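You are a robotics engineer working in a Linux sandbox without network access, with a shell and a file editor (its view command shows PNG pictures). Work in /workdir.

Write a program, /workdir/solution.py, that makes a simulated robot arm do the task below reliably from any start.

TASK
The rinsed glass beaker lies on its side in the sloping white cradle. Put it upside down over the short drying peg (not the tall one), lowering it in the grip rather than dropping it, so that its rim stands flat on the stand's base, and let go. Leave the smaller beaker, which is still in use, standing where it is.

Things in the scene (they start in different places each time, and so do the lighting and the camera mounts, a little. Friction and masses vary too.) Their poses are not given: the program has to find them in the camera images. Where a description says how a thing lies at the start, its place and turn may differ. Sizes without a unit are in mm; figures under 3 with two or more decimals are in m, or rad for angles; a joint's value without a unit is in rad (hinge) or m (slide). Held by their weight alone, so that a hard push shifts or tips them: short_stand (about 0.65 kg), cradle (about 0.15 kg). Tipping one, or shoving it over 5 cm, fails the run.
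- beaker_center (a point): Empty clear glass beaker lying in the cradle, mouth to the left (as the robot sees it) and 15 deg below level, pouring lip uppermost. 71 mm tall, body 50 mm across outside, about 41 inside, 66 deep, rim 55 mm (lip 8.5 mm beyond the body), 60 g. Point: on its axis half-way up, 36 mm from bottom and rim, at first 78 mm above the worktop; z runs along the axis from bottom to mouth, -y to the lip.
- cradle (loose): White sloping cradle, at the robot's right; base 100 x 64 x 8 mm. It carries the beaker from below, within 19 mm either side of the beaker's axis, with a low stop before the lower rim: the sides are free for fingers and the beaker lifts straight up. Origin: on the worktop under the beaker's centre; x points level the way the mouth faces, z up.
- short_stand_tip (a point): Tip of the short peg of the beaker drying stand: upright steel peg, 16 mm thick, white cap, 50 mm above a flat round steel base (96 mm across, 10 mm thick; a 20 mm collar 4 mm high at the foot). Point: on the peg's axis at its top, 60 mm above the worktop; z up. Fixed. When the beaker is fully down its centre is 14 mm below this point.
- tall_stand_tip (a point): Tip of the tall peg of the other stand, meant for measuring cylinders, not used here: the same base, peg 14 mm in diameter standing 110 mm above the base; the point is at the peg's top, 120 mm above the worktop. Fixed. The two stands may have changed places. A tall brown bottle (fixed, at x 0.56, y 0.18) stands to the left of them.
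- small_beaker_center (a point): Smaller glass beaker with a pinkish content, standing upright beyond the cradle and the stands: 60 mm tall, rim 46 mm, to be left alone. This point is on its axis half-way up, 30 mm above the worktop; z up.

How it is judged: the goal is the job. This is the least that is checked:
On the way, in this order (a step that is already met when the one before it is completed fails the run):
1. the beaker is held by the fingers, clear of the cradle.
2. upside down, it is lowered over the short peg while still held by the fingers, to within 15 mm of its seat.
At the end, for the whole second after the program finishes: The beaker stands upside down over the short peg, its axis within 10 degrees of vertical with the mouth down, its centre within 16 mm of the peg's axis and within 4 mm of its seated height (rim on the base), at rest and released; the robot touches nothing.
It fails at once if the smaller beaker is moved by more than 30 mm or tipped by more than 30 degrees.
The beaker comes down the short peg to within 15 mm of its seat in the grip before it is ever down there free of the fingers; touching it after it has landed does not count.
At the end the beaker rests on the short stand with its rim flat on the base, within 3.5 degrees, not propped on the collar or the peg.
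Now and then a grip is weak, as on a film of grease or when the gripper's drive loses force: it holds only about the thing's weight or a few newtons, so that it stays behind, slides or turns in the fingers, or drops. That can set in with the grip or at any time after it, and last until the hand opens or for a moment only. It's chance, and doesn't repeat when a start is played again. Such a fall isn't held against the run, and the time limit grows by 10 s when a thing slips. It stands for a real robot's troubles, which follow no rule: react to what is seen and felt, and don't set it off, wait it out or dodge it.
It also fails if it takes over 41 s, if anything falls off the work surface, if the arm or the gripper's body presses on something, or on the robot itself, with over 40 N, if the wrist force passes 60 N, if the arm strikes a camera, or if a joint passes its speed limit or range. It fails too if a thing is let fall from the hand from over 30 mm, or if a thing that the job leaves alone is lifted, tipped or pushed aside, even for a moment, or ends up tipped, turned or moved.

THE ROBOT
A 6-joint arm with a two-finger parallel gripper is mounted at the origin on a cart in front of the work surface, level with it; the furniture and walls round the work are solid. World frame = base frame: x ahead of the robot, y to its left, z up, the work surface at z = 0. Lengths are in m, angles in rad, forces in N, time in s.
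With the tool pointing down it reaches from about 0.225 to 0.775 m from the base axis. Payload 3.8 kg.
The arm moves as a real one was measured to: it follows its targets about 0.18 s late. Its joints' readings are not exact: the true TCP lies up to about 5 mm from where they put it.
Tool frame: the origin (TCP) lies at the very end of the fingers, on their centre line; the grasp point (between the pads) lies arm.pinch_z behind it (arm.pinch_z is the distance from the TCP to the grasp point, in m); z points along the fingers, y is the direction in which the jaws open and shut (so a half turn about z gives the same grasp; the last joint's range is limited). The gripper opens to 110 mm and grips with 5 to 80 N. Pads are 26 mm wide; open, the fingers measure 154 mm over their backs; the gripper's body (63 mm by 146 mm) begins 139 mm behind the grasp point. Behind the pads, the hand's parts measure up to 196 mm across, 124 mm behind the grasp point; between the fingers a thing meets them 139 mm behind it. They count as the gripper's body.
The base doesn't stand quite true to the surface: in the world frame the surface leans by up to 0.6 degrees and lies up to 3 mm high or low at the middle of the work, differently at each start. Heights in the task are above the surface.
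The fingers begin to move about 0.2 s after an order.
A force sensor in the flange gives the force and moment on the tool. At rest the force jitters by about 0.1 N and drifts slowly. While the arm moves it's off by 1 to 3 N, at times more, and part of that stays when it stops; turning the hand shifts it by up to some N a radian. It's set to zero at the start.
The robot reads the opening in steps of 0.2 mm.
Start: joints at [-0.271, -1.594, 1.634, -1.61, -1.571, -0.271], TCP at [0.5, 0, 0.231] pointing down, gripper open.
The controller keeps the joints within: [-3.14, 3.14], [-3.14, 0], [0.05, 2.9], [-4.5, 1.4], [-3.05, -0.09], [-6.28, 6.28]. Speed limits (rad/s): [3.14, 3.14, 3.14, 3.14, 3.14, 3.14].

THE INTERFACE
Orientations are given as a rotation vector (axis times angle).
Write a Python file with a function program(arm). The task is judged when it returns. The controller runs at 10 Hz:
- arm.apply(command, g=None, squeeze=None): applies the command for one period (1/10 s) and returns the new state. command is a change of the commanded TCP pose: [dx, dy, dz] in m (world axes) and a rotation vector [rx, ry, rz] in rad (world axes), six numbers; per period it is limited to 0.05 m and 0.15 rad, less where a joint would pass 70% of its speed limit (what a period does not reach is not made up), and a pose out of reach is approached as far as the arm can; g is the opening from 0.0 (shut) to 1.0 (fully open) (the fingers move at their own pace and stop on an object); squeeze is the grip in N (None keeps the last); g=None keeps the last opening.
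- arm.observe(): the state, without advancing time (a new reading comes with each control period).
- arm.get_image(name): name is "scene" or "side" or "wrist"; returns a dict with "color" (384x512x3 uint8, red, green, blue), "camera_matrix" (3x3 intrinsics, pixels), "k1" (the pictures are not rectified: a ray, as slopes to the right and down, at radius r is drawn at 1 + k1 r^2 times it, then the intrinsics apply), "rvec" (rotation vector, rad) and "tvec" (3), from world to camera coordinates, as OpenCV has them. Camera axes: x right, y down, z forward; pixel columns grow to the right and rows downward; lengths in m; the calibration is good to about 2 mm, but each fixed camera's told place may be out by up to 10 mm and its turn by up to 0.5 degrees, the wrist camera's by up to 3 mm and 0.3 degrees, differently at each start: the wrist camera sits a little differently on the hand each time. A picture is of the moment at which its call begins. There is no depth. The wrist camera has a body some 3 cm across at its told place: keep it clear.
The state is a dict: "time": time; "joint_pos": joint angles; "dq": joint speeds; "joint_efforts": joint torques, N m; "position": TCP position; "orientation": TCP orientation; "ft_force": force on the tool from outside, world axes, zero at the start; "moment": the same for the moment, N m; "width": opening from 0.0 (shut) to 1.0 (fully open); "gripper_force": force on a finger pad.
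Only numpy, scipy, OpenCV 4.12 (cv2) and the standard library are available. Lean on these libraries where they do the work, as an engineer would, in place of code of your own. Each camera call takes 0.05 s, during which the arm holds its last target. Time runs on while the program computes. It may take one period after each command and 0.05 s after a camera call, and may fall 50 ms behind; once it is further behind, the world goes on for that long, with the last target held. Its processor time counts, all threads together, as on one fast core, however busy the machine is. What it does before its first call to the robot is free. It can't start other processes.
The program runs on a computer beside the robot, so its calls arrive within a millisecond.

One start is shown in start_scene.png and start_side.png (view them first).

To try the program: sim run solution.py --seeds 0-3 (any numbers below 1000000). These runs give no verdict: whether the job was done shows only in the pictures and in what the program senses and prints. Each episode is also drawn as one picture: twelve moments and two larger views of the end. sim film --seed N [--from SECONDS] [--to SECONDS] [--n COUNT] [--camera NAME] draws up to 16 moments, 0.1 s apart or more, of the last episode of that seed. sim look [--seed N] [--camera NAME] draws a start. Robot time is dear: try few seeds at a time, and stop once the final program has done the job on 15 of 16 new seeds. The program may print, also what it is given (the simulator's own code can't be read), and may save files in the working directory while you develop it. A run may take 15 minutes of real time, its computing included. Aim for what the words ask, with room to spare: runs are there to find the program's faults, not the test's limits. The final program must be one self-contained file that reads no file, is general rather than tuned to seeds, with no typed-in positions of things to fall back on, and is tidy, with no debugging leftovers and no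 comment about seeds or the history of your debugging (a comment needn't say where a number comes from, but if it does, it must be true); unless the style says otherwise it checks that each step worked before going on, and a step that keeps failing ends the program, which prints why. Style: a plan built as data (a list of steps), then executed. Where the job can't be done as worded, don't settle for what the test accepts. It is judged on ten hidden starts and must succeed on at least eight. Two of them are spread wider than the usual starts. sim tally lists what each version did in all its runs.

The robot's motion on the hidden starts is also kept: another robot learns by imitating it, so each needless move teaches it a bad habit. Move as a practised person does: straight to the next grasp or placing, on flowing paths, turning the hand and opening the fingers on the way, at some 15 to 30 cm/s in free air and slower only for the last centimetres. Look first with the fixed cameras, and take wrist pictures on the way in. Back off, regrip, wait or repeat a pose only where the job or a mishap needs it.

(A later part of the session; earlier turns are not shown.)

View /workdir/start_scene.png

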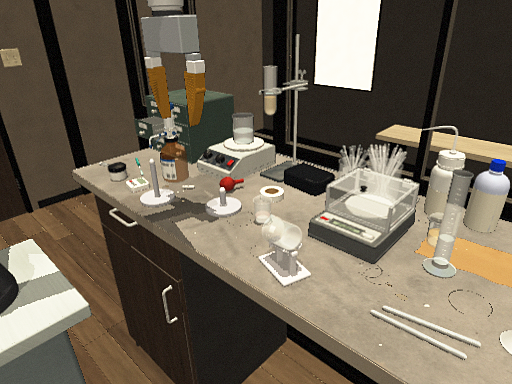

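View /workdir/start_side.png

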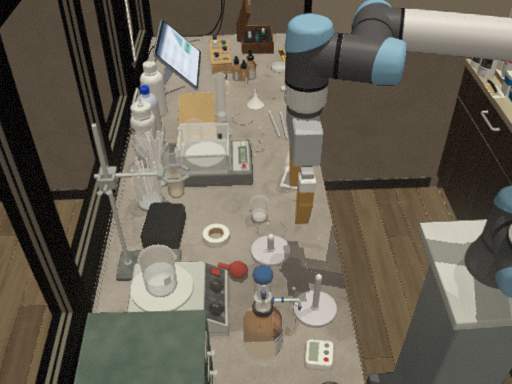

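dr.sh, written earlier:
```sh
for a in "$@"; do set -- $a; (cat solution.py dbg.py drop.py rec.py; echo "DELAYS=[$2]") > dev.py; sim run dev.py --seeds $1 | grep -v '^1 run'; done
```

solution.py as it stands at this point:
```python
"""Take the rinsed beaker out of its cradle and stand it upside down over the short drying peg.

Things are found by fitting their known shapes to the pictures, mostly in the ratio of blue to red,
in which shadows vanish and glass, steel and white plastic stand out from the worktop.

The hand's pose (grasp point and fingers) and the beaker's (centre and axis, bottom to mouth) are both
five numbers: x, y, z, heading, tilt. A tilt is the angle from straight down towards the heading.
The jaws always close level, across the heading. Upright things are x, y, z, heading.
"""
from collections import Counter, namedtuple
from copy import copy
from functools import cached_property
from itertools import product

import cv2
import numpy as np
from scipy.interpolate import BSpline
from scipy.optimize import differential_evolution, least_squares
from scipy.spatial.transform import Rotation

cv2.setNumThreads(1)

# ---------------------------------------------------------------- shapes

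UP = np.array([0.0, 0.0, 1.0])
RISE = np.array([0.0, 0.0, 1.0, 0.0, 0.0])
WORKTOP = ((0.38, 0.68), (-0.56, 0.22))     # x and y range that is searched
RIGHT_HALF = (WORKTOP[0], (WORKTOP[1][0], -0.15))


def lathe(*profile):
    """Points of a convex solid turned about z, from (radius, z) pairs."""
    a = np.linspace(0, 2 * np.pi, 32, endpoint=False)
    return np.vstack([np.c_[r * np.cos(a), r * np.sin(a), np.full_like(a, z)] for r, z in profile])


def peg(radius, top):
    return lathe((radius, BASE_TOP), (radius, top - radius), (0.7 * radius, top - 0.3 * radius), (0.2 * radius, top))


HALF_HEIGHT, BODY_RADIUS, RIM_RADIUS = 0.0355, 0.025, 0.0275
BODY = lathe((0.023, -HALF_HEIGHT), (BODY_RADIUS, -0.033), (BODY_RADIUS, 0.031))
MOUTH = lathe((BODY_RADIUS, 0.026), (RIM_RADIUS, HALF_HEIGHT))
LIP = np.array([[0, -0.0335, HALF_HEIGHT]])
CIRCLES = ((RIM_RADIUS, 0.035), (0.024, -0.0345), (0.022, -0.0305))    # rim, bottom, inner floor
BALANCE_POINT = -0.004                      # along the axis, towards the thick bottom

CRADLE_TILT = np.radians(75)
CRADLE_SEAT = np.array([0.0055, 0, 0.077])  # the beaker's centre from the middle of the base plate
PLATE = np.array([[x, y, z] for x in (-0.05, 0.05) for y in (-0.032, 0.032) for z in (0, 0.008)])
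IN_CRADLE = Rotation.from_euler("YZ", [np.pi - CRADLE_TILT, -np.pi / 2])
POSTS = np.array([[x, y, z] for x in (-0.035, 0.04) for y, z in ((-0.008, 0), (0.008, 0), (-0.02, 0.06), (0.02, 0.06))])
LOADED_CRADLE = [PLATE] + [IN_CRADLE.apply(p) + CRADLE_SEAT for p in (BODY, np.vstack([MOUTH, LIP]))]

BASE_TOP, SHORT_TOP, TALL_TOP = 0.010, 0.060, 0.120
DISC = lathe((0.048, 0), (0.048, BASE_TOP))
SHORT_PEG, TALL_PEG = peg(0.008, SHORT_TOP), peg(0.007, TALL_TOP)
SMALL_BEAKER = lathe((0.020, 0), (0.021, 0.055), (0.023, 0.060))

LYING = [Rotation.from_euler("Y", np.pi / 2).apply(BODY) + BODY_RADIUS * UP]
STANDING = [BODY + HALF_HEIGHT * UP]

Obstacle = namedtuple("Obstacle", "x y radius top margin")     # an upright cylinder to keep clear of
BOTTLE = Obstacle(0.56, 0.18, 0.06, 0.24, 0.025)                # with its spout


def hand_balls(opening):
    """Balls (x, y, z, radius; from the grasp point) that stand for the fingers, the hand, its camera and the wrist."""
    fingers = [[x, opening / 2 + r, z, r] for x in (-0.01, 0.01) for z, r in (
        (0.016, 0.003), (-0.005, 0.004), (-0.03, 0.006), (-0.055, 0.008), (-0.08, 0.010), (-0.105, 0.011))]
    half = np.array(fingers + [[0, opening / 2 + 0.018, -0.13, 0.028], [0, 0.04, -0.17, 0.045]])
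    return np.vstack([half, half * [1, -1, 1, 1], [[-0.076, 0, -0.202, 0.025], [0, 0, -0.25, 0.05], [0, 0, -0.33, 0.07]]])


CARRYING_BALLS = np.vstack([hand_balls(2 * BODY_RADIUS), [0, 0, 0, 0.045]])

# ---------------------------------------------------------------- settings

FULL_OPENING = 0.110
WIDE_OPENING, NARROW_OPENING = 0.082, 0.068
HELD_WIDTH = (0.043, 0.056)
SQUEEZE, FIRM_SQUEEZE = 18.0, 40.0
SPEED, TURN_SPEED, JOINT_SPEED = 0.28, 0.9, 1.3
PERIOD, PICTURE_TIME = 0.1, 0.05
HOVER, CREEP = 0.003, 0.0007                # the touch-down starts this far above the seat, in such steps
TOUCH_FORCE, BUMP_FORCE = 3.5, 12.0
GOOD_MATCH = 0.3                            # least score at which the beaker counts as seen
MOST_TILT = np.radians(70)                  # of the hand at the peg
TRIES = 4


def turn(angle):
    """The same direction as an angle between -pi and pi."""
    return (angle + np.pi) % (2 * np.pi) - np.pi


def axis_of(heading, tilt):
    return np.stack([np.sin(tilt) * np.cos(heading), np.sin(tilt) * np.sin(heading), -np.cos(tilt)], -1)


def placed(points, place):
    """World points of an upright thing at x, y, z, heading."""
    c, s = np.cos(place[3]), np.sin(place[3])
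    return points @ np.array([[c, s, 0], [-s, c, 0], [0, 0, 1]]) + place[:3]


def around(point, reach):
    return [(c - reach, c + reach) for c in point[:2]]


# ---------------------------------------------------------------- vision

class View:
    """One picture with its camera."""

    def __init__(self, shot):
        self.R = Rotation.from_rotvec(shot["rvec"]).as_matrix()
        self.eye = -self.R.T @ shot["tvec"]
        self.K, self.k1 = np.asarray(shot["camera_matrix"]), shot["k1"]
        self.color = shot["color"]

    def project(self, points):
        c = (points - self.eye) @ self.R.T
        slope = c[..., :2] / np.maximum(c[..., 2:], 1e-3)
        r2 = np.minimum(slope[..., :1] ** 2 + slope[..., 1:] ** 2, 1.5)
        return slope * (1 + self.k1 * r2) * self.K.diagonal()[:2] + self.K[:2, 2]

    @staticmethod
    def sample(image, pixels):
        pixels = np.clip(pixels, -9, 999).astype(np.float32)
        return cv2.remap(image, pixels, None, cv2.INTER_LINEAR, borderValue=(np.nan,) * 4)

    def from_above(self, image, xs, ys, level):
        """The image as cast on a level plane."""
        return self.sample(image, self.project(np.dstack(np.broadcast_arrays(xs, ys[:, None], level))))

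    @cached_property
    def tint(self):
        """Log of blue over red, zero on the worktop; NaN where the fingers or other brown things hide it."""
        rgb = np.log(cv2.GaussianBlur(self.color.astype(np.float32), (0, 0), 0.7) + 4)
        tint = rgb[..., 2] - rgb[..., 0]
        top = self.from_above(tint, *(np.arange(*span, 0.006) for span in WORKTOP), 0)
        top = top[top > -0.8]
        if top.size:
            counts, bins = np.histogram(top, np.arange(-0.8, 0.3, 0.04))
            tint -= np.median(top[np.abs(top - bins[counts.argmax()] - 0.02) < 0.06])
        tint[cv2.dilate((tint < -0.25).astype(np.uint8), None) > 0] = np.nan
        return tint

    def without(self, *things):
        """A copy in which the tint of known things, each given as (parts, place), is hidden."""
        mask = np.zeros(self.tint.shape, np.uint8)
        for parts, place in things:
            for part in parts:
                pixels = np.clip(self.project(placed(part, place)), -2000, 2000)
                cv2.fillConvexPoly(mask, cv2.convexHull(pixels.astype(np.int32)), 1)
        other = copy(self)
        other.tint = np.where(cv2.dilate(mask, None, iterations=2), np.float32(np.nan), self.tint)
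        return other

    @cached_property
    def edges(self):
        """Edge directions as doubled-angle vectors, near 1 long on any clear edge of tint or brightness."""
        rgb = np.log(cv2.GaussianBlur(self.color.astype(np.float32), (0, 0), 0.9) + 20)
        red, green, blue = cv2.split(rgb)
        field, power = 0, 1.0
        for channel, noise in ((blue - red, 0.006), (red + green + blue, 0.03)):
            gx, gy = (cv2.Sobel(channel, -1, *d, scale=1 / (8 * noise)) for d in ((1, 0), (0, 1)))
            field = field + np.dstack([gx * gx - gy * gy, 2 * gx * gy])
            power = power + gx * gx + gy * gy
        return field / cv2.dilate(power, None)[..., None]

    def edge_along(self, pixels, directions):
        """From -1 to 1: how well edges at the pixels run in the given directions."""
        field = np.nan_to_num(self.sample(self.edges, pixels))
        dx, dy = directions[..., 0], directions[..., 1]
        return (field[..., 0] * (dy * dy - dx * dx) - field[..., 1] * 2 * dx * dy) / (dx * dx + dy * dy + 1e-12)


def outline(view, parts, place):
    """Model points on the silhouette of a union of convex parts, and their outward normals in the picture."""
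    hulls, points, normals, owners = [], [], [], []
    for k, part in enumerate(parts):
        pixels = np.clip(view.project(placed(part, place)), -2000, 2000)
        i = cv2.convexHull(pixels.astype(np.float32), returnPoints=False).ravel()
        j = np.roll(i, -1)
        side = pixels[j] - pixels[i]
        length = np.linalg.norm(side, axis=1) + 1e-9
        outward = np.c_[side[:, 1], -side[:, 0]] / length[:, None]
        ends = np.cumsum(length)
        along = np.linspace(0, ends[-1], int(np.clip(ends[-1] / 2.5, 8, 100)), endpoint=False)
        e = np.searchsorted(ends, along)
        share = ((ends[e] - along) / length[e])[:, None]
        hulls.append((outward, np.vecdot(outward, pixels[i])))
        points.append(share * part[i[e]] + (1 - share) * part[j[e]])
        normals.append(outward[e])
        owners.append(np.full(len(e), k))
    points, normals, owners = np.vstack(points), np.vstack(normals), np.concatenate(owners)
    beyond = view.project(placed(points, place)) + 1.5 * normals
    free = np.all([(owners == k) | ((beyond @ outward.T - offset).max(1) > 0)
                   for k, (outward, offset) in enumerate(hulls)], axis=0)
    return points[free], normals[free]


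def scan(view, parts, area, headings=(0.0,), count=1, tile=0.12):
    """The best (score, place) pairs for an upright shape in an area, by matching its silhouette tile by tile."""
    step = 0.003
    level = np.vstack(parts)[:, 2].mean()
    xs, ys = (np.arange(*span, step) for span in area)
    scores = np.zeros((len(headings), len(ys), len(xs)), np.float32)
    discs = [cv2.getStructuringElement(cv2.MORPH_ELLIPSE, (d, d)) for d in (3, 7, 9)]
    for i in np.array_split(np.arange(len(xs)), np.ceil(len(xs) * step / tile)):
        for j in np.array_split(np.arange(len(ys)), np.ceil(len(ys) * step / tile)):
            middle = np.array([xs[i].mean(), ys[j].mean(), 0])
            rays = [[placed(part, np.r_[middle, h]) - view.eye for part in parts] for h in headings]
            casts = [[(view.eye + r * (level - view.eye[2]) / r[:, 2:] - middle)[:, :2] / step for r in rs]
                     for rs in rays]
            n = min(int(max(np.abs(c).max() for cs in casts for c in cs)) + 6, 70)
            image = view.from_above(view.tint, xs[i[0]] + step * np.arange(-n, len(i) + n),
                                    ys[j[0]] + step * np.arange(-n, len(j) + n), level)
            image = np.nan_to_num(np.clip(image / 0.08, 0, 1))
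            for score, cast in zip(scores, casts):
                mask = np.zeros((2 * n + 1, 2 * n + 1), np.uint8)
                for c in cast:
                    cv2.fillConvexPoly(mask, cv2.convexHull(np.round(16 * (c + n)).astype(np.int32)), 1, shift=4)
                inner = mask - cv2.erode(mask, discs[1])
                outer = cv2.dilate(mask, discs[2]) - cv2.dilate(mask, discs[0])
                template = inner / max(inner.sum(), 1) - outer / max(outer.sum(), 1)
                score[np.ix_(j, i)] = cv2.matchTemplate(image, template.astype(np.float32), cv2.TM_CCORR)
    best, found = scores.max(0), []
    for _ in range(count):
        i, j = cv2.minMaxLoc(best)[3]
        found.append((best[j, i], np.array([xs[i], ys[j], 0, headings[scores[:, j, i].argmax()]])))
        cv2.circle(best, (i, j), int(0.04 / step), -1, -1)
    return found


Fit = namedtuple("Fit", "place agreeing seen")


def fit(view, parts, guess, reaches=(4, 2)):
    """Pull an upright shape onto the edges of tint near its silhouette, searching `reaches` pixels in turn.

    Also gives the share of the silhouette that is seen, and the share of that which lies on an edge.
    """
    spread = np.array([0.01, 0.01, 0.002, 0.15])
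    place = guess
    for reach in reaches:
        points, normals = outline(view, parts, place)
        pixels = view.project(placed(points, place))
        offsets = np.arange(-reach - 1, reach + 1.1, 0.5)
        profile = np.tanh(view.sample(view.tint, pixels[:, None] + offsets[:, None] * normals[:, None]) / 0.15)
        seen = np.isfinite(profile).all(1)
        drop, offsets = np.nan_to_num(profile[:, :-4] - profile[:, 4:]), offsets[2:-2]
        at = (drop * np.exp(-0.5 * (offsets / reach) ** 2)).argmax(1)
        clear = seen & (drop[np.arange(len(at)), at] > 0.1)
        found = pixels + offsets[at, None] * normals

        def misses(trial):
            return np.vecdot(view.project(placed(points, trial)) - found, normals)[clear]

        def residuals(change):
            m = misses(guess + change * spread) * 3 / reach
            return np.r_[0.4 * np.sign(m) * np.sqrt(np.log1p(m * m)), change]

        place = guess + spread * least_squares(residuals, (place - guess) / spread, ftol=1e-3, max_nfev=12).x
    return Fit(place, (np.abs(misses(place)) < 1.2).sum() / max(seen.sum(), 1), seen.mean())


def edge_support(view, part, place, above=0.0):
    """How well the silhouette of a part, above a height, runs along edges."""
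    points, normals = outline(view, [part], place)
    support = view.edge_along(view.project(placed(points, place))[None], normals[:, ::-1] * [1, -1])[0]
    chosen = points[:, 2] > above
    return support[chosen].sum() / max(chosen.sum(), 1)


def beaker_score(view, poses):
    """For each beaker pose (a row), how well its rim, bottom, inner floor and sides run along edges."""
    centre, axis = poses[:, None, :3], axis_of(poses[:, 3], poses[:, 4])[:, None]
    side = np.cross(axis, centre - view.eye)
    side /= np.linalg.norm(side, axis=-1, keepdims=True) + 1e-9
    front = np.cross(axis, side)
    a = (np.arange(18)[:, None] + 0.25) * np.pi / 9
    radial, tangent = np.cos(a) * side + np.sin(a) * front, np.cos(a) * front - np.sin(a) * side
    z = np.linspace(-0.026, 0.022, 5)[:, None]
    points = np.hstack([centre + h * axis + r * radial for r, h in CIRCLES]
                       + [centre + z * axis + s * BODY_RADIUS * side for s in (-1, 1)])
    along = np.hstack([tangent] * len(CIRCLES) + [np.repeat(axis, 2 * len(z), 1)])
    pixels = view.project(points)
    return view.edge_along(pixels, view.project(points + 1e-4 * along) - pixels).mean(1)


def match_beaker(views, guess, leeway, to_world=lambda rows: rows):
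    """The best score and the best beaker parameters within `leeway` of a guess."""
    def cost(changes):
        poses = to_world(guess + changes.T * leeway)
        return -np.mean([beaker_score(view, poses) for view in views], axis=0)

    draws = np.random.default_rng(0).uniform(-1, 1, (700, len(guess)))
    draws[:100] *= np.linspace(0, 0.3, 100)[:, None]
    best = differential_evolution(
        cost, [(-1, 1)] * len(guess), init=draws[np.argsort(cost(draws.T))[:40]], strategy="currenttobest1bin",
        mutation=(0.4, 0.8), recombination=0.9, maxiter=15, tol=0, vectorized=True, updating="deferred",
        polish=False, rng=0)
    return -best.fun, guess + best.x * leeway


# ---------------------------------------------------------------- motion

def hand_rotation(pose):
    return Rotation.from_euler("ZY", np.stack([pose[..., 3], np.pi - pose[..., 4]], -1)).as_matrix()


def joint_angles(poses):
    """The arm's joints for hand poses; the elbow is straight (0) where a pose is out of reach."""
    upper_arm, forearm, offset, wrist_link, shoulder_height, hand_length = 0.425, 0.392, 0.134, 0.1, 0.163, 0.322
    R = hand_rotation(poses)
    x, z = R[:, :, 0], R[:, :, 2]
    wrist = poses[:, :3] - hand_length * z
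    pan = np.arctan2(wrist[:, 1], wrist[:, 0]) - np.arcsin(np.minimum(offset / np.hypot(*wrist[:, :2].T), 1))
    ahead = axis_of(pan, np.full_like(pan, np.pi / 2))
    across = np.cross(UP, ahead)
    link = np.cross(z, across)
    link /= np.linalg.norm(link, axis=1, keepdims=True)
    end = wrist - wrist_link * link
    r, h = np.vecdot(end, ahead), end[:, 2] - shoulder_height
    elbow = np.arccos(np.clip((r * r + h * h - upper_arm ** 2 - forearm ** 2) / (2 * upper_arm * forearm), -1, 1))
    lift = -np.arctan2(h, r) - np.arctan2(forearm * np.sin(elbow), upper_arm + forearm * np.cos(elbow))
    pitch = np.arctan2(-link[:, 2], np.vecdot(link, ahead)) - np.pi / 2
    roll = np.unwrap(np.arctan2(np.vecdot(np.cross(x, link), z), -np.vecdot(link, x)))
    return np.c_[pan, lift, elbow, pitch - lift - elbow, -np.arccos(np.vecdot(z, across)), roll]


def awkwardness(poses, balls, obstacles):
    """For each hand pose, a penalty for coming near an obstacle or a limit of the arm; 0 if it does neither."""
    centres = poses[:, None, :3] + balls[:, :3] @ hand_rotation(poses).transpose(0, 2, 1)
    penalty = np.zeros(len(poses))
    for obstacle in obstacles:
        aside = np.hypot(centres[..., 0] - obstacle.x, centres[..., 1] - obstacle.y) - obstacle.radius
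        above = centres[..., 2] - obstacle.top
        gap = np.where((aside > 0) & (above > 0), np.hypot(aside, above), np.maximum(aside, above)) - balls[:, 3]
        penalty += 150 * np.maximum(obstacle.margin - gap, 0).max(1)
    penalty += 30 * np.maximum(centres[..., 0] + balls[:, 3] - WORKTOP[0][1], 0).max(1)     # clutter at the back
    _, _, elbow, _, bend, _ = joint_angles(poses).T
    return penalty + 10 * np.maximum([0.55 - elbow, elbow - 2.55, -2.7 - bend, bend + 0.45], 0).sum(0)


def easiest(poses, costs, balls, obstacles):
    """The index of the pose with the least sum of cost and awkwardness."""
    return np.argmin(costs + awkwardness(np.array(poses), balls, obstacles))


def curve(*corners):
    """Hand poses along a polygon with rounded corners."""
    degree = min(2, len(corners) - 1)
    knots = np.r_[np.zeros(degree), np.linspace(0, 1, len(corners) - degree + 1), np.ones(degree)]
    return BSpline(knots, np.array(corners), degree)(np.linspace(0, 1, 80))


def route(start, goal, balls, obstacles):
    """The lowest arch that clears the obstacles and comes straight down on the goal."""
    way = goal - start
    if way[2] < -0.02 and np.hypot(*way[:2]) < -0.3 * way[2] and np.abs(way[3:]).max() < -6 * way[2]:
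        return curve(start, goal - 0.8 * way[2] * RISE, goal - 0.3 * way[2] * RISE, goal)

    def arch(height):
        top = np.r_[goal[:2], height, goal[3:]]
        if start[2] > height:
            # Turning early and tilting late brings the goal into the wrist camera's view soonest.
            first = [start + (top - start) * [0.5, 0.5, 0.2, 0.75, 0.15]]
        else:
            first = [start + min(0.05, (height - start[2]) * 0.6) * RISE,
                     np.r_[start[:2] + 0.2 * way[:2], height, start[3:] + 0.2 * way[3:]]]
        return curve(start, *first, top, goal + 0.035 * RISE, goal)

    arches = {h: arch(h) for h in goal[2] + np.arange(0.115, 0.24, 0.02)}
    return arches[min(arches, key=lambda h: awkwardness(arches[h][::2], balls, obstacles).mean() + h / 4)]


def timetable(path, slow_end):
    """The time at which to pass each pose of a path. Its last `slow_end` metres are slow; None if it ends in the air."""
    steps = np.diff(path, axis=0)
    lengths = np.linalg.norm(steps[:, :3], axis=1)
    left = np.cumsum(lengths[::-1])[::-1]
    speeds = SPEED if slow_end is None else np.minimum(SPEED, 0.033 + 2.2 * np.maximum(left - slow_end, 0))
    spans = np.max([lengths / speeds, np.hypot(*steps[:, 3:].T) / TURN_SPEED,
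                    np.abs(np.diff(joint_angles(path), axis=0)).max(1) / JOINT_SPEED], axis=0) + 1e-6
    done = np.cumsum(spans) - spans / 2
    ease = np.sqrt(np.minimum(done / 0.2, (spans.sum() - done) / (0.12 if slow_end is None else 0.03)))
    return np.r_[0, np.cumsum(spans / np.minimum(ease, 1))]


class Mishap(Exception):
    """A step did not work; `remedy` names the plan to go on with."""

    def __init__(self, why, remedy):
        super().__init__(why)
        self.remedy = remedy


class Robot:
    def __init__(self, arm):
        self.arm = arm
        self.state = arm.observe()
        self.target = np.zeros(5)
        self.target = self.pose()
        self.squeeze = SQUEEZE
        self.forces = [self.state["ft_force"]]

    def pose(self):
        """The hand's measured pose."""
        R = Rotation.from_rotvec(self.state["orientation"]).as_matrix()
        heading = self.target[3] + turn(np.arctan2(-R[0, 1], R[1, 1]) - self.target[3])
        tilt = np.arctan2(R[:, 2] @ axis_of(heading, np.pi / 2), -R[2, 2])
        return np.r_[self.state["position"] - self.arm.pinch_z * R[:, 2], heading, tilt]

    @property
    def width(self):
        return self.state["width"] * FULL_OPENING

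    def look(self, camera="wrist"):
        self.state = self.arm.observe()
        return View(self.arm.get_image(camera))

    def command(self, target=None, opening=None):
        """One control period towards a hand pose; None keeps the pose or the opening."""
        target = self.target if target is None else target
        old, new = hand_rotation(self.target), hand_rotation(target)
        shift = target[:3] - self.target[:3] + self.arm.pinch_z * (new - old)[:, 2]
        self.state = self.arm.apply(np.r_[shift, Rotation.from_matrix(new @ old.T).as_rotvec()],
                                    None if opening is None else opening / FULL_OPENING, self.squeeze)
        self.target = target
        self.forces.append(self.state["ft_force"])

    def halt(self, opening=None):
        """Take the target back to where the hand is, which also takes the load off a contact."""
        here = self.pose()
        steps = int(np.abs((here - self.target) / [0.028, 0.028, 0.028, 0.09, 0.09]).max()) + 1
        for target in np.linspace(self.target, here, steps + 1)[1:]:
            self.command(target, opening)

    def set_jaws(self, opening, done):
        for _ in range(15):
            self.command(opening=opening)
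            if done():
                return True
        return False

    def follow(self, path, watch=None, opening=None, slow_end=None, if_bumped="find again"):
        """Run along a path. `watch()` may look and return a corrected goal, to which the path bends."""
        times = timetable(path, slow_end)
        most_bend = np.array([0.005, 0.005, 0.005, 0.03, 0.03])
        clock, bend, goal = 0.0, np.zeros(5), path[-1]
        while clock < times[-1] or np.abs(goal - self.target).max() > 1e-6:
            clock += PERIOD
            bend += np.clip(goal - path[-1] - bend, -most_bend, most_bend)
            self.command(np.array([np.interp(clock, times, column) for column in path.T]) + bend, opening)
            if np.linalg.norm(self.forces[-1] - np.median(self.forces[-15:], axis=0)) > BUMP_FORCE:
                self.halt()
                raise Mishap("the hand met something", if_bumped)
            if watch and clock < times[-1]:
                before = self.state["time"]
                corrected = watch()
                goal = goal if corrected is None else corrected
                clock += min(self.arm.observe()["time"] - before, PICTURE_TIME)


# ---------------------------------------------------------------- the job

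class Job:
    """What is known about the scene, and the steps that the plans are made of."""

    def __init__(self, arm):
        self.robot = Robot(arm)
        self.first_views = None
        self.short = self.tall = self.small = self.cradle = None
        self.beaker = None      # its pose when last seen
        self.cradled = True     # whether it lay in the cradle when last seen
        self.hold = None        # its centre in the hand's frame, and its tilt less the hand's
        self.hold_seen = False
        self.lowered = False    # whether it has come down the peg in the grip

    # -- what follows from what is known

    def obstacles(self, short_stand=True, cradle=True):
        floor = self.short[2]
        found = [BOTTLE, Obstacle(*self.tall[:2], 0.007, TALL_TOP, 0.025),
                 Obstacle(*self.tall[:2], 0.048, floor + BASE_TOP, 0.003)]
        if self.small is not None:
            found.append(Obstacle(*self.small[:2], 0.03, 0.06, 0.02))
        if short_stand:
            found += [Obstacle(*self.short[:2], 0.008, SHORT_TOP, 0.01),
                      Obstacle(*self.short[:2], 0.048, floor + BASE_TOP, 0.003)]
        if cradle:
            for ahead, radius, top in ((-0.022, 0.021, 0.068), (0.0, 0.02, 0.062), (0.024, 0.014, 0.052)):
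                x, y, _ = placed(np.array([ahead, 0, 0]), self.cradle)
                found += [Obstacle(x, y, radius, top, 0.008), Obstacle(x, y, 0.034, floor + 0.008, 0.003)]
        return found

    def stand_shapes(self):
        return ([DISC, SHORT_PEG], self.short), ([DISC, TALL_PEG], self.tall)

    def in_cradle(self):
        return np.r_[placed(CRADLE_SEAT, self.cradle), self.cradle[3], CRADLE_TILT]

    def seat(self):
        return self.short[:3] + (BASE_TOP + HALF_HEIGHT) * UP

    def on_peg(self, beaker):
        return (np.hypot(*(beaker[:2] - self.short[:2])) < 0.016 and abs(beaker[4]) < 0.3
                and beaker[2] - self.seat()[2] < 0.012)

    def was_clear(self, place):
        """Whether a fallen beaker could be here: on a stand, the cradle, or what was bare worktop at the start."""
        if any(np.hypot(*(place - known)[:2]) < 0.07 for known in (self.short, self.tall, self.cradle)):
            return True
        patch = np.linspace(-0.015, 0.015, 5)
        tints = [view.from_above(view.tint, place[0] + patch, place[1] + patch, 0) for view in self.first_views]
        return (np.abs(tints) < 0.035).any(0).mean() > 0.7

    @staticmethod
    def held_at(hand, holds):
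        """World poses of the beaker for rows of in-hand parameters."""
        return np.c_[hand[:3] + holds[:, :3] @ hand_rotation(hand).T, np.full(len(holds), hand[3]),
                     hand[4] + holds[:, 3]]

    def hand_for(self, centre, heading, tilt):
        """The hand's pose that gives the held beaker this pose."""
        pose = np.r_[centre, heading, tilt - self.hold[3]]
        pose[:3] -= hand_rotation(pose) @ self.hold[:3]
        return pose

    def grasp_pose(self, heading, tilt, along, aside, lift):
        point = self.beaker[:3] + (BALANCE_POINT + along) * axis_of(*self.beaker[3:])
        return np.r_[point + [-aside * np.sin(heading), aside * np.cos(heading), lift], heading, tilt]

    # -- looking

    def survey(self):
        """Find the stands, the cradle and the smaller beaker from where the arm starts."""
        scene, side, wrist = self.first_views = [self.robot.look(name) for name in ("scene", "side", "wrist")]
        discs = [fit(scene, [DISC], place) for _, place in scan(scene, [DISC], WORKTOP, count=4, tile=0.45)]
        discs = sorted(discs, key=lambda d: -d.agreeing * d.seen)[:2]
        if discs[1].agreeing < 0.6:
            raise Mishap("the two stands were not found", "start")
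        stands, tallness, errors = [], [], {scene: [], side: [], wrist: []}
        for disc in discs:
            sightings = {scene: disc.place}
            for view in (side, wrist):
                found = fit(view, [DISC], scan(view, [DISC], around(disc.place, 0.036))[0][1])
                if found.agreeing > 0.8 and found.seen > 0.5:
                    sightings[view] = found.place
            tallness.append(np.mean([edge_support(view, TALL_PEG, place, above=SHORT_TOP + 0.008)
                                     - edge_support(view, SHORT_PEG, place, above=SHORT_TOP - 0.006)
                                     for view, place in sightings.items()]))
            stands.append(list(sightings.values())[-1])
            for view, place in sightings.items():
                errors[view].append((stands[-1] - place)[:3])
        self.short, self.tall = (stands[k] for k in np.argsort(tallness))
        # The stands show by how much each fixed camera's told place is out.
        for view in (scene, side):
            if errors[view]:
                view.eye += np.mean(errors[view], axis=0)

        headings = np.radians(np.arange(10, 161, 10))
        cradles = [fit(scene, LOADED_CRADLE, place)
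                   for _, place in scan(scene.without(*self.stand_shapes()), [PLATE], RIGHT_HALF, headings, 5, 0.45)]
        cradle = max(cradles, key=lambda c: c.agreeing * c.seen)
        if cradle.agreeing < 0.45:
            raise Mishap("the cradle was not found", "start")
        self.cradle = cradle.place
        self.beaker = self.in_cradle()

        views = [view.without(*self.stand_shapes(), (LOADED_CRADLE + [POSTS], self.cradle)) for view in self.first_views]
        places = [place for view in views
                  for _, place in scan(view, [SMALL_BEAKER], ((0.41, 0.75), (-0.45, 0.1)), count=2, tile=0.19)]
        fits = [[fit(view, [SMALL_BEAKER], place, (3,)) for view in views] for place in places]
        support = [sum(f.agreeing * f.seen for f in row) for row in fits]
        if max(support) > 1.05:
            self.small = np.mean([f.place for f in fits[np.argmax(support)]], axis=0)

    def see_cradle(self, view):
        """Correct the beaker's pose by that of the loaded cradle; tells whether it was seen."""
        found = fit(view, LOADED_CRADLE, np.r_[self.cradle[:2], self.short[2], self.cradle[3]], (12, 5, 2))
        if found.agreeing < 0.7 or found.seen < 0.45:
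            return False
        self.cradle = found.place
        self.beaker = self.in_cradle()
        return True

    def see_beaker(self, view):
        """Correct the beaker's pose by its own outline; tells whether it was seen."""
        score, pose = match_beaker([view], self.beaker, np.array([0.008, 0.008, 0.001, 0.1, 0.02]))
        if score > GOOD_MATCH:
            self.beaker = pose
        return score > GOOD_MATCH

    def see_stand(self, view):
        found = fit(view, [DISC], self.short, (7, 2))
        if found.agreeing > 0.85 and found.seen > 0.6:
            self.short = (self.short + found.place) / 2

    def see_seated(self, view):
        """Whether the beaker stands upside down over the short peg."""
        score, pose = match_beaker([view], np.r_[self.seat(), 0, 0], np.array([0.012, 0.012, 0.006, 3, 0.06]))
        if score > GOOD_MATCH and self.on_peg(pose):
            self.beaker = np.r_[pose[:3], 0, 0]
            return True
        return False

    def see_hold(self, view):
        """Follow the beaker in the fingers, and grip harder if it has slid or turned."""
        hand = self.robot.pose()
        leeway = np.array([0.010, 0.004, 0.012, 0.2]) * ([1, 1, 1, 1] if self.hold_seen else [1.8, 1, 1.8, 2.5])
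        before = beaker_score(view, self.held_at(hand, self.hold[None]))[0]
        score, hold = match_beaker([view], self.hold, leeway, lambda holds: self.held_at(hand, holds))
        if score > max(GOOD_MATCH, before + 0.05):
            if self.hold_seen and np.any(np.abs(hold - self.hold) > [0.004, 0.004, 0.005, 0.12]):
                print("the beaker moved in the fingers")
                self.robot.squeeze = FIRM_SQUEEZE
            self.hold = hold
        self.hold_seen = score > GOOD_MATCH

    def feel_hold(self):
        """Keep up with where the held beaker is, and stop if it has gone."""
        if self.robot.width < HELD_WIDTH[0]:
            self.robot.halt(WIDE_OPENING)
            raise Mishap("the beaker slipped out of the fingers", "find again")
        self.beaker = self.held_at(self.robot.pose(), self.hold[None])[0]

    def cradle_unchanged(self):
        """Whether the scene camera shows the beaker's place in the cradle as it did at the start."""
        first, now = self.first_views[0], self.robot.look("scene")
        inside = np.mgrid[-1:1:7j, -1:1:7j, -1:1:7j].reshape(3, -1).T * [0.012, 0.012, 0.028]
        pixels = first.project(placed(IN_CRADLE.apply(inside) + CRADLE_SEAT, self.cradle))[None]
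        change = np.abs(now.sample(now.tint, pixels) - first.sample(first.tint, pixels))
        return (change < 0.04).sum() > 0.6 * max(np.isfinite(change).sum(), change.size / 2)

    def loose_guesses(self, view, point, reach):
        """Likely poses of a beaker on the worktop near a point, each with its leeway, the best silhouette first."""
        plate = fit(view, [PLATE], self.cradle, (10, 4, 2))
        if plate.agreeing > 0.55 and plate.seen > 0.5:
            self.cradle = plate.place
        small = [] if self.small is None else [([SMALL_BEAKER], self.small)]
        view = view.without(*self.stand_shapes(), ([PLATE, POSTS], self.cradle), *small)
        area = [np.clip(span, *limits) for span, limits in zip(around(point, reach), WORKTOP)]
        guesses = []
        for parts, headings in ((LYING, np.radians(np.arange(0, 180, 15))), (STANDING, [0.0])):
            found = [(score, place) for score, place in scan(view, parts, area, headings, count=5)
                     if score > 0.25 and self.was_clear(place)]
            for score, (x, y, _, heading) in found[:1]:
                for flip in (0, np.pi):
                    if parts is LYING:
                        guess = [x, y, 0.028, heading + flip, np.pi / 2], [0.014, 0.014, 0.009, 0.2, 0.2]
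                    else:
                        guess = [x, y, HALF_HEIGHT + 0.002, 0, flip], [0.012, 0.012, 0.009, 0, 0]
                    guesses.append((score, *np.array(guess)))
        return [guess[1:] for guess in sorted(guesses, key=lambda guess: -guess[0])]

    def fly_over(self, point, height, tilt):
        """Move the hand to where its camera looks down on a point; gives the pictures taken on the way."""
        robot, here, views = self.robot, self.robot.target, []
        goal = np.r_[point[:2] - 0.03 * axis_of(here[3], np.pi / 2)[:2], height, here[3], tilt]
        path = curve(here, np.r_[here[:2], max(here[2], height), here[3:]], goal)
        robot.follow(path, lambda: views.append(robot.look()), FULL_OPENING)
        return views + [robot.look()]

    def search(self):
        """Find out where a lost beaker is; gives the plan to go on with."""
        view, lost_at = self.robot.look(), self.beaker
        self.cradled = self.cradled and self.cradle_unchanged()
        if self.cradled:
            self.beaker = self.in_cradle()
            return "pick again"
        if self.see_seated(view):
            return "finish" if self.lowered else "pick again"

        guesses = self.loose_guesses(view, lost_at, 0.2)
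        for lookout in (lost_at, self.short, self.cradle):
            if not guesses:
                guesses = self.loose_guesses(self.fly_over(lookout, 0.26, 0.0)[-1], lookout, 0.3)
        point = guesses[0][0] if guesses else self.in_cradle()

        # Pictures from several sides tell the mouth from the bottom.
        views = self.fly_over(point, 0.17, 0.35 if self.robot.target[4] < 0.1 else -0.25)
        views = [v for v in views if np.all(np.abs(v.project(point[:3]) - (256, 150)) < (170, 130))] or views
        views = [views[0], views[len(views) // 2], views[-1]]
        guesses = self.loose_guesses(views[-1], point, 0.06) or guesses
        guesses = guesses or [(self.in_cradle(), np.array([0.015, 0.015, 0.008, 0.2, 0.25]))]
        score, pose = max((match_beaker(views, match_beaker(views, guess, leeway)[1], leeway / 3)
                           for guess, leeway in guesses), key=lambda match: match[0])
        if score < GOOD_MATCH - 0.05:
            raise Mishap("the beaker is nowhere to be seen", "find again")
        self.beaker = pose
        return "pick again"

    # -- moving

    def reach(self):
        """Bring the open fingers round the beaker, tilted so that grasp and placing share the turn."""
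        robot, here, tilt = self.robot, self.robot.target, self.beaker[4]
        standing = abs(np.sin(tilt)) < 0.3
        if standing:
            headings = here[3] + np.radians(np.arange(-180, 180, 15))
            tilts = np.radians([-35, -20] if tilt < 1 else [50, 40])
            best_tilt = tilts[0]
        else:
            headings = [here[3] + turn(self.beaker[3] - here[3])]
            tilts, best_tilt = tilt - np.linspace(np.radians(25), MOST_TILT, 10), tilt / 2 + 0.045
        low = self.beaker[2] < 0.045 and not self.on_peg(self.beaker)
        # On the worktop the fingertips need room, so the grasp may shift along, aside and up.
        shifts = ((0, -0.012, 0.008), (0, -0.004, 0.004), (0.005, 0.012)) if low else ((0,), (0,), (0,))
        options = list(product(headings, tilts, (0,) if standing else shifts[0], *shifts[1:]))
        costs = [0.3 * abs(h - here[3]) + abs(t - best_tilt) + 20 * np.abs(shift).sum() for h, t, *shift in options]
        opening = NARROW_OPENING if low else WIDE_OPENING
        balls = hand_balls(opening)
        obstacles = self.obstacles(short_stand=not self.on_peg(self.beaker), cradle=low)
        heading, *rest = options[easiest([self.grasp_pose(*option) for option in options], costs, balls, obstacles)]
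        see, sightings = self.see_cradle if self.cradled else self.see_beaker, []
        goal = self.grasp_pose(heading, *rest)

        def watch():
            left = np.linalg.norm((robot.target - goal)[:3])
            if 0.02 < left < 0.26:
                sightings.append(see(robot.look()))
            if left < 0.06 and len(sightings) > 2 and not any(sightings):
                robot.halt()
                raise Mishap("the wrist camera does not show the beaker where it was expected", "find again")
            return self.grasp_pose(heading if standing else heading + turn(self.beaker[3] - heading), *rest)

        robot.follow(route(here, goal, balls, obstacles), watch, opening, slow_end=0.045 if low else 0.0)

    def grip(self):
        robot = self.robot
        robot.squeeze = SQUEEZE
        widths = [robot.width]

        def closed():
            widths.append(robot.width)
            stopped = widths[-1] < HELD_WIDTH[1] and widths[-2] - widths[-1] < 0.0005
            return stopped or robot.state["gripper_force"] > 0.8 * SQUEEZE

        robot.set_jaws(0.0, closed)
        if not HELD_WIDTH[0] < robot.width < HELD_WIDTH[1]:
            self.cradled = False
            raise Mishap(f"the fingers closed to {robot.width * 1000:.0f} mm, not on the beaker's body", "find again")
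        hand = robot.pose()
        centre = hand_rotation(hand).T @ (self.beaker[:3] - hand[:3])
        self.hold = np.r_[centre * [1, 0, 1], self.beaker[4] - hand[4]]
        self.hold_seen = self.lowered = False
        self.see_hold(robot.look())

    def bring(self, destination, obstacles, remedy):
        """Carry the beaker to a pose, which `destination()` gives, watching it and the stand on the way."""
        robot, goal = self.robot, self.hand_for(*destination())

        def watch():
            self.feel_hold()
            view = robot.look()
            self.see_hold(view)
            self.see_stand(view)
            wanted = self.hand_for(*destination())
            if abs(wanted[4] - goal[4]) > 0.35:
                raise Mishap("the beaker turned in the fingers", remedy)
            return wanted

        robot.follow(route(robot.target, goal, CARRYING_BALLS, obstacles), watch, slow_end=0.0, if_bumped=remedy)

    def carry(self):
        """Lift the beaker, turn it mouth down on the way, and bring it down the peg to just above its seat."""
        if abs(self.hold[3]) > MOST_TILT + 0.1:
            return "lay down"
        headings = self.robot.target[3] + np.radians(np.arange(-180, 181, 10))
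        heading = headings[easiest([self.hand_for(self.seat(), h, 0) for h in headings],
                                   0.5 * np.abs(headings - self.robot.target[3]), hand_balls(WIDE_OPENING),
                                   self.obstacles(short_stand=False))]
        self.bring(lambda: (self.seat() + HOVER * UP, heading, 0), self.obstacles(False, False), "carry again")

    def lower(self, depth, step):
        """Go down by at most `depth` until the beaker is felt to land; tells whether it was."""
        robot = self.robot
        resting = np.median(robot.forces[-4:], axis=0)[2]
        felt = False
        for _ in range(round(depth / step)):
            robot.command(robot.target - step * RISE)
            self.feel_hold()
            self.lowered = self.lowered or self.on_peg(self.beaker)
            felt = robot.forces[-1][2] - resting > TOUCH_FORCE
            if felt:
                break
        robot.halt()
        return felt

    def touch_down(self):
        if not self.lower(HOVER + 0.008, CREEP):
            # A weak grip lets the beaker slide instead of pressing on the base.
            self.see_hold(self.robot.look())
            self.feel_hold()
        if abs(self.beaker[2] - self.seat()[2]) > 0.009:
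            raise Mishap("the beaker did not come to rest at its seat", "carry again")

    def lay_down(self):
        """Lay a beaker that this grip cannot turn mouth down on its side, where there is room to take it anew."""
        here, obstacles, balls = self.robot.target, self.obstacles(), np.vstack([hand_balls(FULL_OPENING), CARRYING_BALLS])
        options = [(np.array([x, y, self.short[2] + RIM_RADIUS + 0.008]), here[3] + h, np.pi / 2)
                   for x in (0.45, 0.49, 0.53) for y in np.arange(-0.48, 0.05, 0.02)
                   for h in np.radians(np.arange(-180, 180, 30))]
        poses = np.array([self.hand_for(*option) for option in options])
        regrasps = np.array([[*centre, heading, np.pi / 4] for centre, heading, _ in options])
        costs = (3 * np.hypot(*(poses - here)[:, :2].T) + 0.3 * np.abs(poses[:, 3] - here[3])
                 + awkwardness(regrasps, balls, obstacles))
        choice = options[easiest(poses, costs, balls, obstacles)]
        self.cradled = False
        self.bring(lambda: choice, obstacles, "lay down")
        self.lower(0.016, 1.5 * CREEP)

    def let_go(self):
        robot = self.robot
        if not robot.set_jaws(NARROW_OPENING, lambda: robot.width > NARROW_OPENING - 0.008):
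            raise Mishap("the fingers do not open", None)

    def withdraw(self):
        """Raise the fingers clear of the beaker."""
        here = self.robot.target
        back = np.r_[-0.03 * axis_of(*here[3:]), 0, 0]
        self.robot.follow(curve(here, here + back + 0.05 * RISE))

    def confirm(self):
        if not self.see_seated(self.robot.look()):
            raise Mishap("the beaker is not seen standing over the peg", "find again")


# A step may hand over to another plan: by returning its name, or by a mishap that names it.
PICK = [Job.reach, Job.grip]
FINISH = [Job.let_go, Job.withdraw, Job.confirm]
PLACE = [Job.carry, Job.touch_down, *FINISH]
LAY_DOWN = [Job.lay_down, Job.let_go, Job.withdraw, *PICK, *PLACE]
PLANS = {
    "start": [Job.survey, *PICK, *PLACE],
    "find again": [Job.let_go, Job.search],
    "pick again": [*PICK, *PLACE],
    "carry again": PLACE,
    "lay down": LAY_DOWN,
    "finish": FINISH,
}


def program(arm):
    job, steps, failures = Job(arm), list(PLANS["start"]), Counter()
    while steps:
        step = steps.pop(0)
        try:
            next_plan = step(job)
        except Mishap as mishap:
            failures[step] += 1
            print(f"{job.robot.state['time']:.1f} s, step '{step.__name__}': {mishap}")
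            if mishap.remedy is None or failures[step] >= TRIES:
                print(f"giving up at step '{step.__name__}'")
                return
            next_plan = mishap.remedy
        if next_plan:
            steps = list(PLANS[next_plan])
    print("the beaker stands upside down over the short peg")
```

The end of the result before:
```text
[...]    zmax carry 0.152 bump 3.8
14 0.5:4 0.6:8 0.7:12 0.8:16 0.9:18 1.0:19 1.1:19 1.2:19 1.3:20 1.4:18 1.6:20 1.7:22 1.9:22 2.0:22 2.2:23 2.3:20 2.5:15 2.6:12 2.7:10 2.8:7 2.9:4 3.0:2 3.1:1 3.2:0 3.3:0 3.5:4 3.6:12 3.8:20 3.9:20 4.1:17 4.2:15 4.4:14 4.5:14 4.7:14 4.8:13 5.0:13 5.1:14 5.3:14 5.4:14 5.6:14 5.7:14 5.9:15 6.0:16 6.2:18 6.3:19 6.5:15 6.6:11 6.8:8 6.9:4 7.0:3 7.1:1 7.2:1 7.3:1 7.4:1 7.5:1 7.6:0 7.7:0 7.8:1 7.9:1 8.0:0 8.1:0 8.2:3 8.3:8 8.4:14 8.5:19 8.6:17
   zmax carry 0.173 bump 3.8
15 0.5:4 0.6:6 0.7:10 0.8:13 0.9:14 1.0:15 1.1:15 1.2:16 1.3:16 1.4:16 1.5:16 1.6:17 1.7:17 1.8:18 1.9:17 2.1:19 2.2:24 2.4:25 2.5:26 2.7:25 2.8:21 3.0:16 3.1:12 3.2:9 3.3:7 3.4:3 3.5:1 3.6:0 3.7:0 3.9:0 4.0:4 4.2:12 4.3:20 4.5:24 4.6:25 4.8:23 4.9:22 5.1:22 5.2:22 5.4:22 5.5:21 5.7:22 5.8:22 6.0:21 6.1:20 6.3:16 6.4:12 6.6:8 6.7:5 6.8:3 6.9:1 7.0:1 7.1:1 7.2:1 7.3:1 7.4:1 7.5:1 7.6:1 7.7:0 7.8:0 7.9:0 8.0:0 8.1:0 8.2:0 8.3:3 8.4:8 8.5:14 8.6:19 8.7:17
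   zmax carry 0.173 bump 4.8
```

```bash
cd /workdir; python3 - <<'E'
s=open('solution.py').read()
def rep(a,b):
    global s
    assert s.count(a)==1,a
    s=s.replace(a,b)
rep('''        """One control period towards a hand pose; None keeps the pose or the opening."""
        target = self.target if target is None else target
''','''        """One control period towards a hand pose, within the controller's limits; None keeps pose or opening."""
        way = np.zeros(5) if target is None else target - self.target
        swing = np.ptp(joint_angles(np.array([self.target, self.target + way])), axis=0).max()
        target = self.target + way / max(1, np.linalg.norm(way[:3]) / 0.046, np.hypot(*way[3:]) / 0.148, swing / 0.21)
''')
rep('''        steps = int(np.abs((here - self.target) / [0.028, 0.028, 0.028, 0.09, 0.09]).max()) + 1
        for target in np.linspace(self.target, here, steps + 1)[1:]:
            self.command(target, opening)
''','''        while not np.allclose(self.target, here):
            self.command(here, opening)
''')
rep("np.abs(goal - self.target).max() > 1e-6","not np.allclose(self.target, goal)")
rep("SQUEEZE, FIRM_SQUEEZE = 18.0, 40.0","SQUEEZE, FIRM_SQUEEZE = 15.0, 26.0")
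rep("0.28, 0.9, 1.3","0.28, 0.97, 1.35")
rep("TRIES = 4","TRIES = 5")
rep("GOOD_MATCH = 0.3                            # least score at which the beaker counts as seen","FAIR_MATCH, GOOD_MATCH = 0.25, 0.3          # scores from which the beaker counts as seen")
rep("GOOD_MATCH - 0.05","FAIR_MATCH")
rep("< 0.07 for known","< 0.06 for known")
rep("np.linspace(-0.015, 0.015, 5)","np.linspace(-0.02, 0.02, 7)")
rep(".any(0).mean() > 0.7",".any(0).mean() > 0.8")
rep('''        """Follow the beaker in the fingers, and grip harder if it has slid or turned."""''','''        """Follow the beaker in the fingers; tells whether it is seen to sit still. Grips harder if it has moved."""''')
rep("[1.8, 1, 1.8, 2.5]","[2, 1, 2, 2.5]")
rep('''        if score > max(GOOD_MATCH, before + 0.05):
            if self.hold_seen and np.any(np.abs(hold - self.hold) > [0.004, 0.004, 0.005, 0.12]):
                print("the beaker moved in the fingers")
                self.robot.squeeze = FIRM_SQUEEZE
            self.hold = hold
        self.hold_seen = score > GOOD_MATCH
''','''        moved = False
        if score > max(GOOD_MATCH, before + 0.05):
            moved = self.hold_seen and np.any(np.abs(hold - self.hold) > [0.004, 0.004, 0.005, 0.12])
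            self.hold = hold
        if moved:
            print(f"{self.robot.state['time']:.1f} s: the beaker moved in the fingers")
            self.robot.squeeze = FIRM_SQUEEZE
        self.hold_seen = score > FAIR_MATCH
        return self.hold_seen and not moved
''')
rep('''        hand = robot.pose()
        centre = hand_rotation(hand).T @ (self.beaker[:3] - hand[:3])
        self.hold = np.r_[centre * [1, 0, 1], self.beaker[4] - hand[4]]
        self.hold_seen = self.lowered = False
        self.see_hold(robot.look())
''','''        self.hold = self.hold_of(self.beaker)
        self.hold_seen = self.lowered = False
        self.see_hold(robot.look())
''')
rep('''    def hand_for(self''','''    def hold_of(self, beaker):
        """In-hand parameters of a beaker that the fingers are closed on."""
        hand = self.robot.pose()
        centre = hand_rotation(hand).T @ (beaker[:3] - hand[:3])
        return np.r_[centre * [1, 0, 1], beaker[4] - hand[4]]

    def hand_for(self''')
rep('''        robot, goal = self.robot, self.hand_for(*destination())
''','''        robot, goal, in_sight = self.robot, self.hand_for(*destination()), self.hold_seen
''')
rep('''            self.see_hold(view)
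            self.see_stand(view)
            wanted = self.hand_for(*destination())
            if abs(wanted[4] - goal[4]) > 0.35:
                raise Mishap("the beaker turned in the fingers", remedy)
''','''            steady = self.see_hold(view)
            self.see_stand(view)
            wanted = self.hand_for(*destination())
            landing = np.hypot(*(wanted - robot.target)[:2]) < 0.02 and robot.pose()[2] > robot.target[2]
            if abs(wanted[4] - goal[4]) > 0.35 or (landing and in_sight and not steady):
                robot.halt()
                raise Mishap("the beaker has shifted in the fingers", remedy)
''')
rep('''watch, slow_end=0.0, if_bumped=remedy)
''','''watch,
                     slow_end=0.0 if in_sight or self.cradled else 0.04, if_bumped=remedy)

    def check_hold(self):
        """Look how the beaker sits in the fingers now; it may have slid all the way down the peg."""
        view = self.robot.look()
        self.feel_hold()
        if self.see_seated(view):
            self.hold = self.hold_of(self.beaker)
        self.see_hold(view)
        self.cradled = False
''')
rep('''        robot, goal, in_sight = self.robot, self.hand_for(*destination()), self.hold_seen
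''','''        robot, goal = self.robot, self.hand_for(*destination())
        ever_seen = self.hold_seen
''')
rep('''        def watch():
            self.feel_hold()
''','''        def watch():
            nonlocal ever_seen
            self.feel_hold()
''')
rep("(landing and in_sight and not steady):","(landing and ever_seen and not steady):")
rep('''                raise Mishap("the beaker has shifted in the fingers", remedy)
''','''                raise Mishap("the beaker has shifted in the fingers", remedy)
            ever_seen = ever_seen or steady
''')
rep("0.0 if in_sight or self.cradled else 0.04","0.0 if self.hold_seen or self.cradled else 0.04")
rep('''    "carry again": PLACE,''','''    "carry again": [Job.check_hold, *PLACE],''')
rep('''        goal = np.r_[point[:2] - 0.03 * axis_of(here[3], np.pi / 2)[:2], height, here[3], tilt]
        path = curve(here, np.r_[here[:2], max(here[2], height), here[3:]], goal)
''','''        x, y = point[:2] - 0.03 * axis_of(here[3], np.pi / 2)[:2]
        paths = [curve(here, np.r_[here[:2], max(here[2], z), here[3:]], [x, y, z, here[3], tilt])
                 for z in np.arange(height, 0.3, 0.035)]
        path = min(paths, key=lambda p: awkwardness(p[::4], hand_balls(FULL_OPENING), self.obstacles()).mean() + p[-1, 2])
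''')
open('solution.py','w').write(s)
E
cat > drop.py <<'E'

class _Drop:
    def __init__(s,a,delay): s.a=a; s.pinch_z=a.pinch_z; s.delay=delay; s.t0=None; s.g=1; s.observe=a.observe; s.get_image=a.get_image; s.n=0; s.z=0
    def apply(s,c,g=None,squeeze=None):
        if g is not None: s.g=g
        st=s.a.observe()
        if s.t0 is None and st['gripper_force']>10: s.t0=st['time']
        gg=s.g
        if s.delay<0:
            if s.t0 is not None and st['time']>s.t0+1.5 and st['position'][2]<-s.delay and c[2]<0 and s.n<1: s.n+=1; gg=.48
        elif s.t0 is not None and s.delay<=st['time']-s.t0<s.delay+(.45 if s.delay==0 else .15): gg=max(gg,0.48)
        return s.a.apply(c,gg,squeeze)
_p1=program
def program(arm):
    _p1(_Drop(arm,DELAYS[0]))
E
bash dr.sh "20 -0.10" "21 -0.14" "22 1.6" "23 0.3"
```

```text
seed 20: ran (11.85 s, 0.15 s of it while the program computed)
  peaks (forces smoothed over 0.04 s; joint_speed as a share of its limit): {'wrist_N': 22.04, 'joint_speed': 0.45}
  printed:
    6.2 s, step 'carry': the hand met something
    9.6 s: the beaker moved in the fingers
    the beaker stands upside down over the short peg
    0.10 survey 0.336 (([ 0.476 , -0.2494,  0.0011]), ([ 0.4634, -0.0924]), ([ 0.4721, -0.4238,  0.0002,  1.2378]), None)
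    3.15 reach 0.278 (([ 0.4673, -0.4251,  0.0824,  1.2341,  0.6981]), [])
    6.20 see_seated 0.044 (True, 0.41, ([-0.    , -0.0036, -0.0016,  1.2696,  0.0111]))
    7.85 carry 0.646 [ 0.4776 -0.2419  0.0685  1.2341 -0.6993]
    9.55 lower 0.041 (np.False_, ([ 0.    , -0.    , -0.0069]), ([1.3, 1.2, 1.4, 2. , 1.7, 1.5]))
    10.50 see_seated 0.056 (True, 0.47, ([-0.0001,  0.0013, -0.001 ,  1.1311,  0.0597]))
    log 20
seed 20 drawn, picture: /workdir/pics/film_30_20.png
seed 21: ran (11.25 s, 0.15 s of it while the program computed)
  peaks (forces smoothed over 0.04 s; joint_speed as a share of its limit): {'wrist_N': 8.57, 'joint_speed': 0.47}
  printed:
    6.2 s: the beaker moved in the fingers
    6.3 s, step 'carry': the beaker has shifted in the fingers
    the beaker stands upside down over the short peg
    0.10 survey 0.336 (([0.4438, 0.1036, 0.0009]), ([ 0.4898, -0.154 ]), ([ 0.4495, -0.3012,  0.0009,  1.0774]), ([ 0.5685, -0.286 ,  0.    ,  0.0032]))
    2.95 reach 0.313 (([ 0.4477, -0.2894,  0.0833,  1.0716,  0.6981]), [])
    6.35 see_seated 0.048 (True, 0.46, ([ 0.0085, -0.01  ,  0.0005,  0.1745, -0.0519]))
    8.00 carry 0.722 [ 0.4306  0.1203  0.0773  2.293  -0.7042]
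    9.00 lower 0.023 (np.True_, ([ 0.0004, -0.0001, -0.0015]), ([-0.1, -0.5, -0.6,  2.7,  6.9,  8.8]))
    9.90 see_seated 0.052 (True, 0.56, ([-0.0033, -0.0012, -0.0038, -2.9389,  0.0395]))
    log 21
seed 21 drawn, picture: /workdir/pics/film_31_21.png
seed 22: ran (17.8 s, 1.75 s of it while the program computed)
  peaks (forces smoothed over 0.04 s; joint_speed as a share of its limit): {'wrist_N': 4.53, 'joint_speed': 0.43}
  printed:
    5.7 s, step 'carry': the beaker has shifted in the fingers
    5.9 s, step 'check_hold': the beaker slipped out of the fingers
    7.7 s, step 'search': the beaker is nowhere to be seen
    9.5 s, step 'search': the beaker is nowhere to be seen
    10.9 s, step 'search': the beaker is nowhere to be seen
    14.5 s, step 'search': the beaker is nowhere to be seen
    16.2 s, step 'search': the beaker is nowhere to be seen
    giving up at step 'search'
    0.10 survey 0.216 (([ 0.4961, -0.1346,  0.0004]), ([ 0.4963, -0.2953]), ([ 0.5064, -0.4659, -0.001 ,  1.1368]), ([ 0.6306, -0.2002, -0.0003, -0.0032]))
    3.08 reach 0.276 (([ 0.5006, -0.4707,  0.0787,  1.1553,  0.6981]), [])
    6.22 cradle_unchanged 0.010 False
    6.22 see_seated 0.060 (False, 0.19, ([ 0.0075, -0.0069,  0.0001,  1.3241,  0.059 ]))
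    6.22 loose_guesses 0.164 [([ 0.605 , -0.3117,  0.028 ,  1.5708,  1.5708]), ([ 0.599 , -0.2847,  0.0375,  0.    ,  0.    ])]
    7.67 loose_guesses 0.040 []
    8.21 see_seated 0.056 (False, 0.1, ([ 0.0057,  0.0112,  0.0046, -2.7738,  0.0166]))
    8.21 loose_guesses 0.176 [([ 0.41  , -0.2397,  0.028 ,  1.309 ,  1.5708])]
    9.50 loose_guesses 0.028 []
    9.80 see_seated 0.028 (False, 0.0, ([-0.0107, -0.0067, -0.0046,  0.8119, -0.0181]))
    9.80 loose_guesses 0.136 [([ 0.572 , -0.3387,  0.028 ,  2.8798,  1.5708]), ([ 0.578 , -0.3207,  0.0375,  0.    ,  0.    ])]
    10.90 loose_guesses 0.024 []
    11.35 see_seated 0.036 (False, 0.11, ([-0.005 ,  0.0117,  0.0027,  1.8193,  0.0515]))
    11.35 loose_guesses 0.116 []
    12.70 loose_guesses 0.224 []
    13.08 loose_guesses 0.208 [([ 0.668 , -0.3154,  0.0375,  0.    ,  0.    ])]
    14.51 loose_guesses 0.028 []
    14.82 see_seated 0.048 (False, 0.08, ([-0.0047, -0.0056, -0.0023, -0.166 , -0.0283]))
    14.82 loose_guesses 0.184 [([ 0.392 , -0.3387,  0.028 ,  1.309 ,  1.5708])]
    16.25 loose_guesses 0.020 []
    log 22
seed 22 drawn, picture: /workdir/pics/film_32_22.png
seed 23: ran (9.24 s, 0.29 s of it while the program computed)
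  peaks (forces smoothed over 0.04 s; joint_speed as a share of its limit): {'wrist_N': 6.44, 'joint_speed': 0.46}
  printed:
    the beaker stands upside down over the short peg
    0.10 survey 0.360 (([ 0.5102, -0.2426,  0.003 ]), ([ 0.4711, -0.0231]), ([ 0.4963, -0.4189, -0.0002,  1.1643]), ([ 0.6168, -0.2032,  0.0002,  0.001 ]))
    3.24 reach 0.321 (([ 0.4908, -0.4196,  0.084 ,  1.1844,  0.6981]), [])
    6.19 carry 1.145 [ 0.5111 -0.24    0.06    1.1844 -0.5938]
    6.99 lower 0.024 (np.True_, ([ 0.0001, -0.0001, -0.0005]), ([-2.2, -2.4, -2.4, -2.3,  2.1,  4.8]))
    7.89 see_seated 0.060 (True, 0.51, ([ 0.0001,  0.0001, -0.0003, -0.7498,  0.0232]))
    log 23
seed 23 drawn, picture: /workdir/pics/film_33_23.png
```

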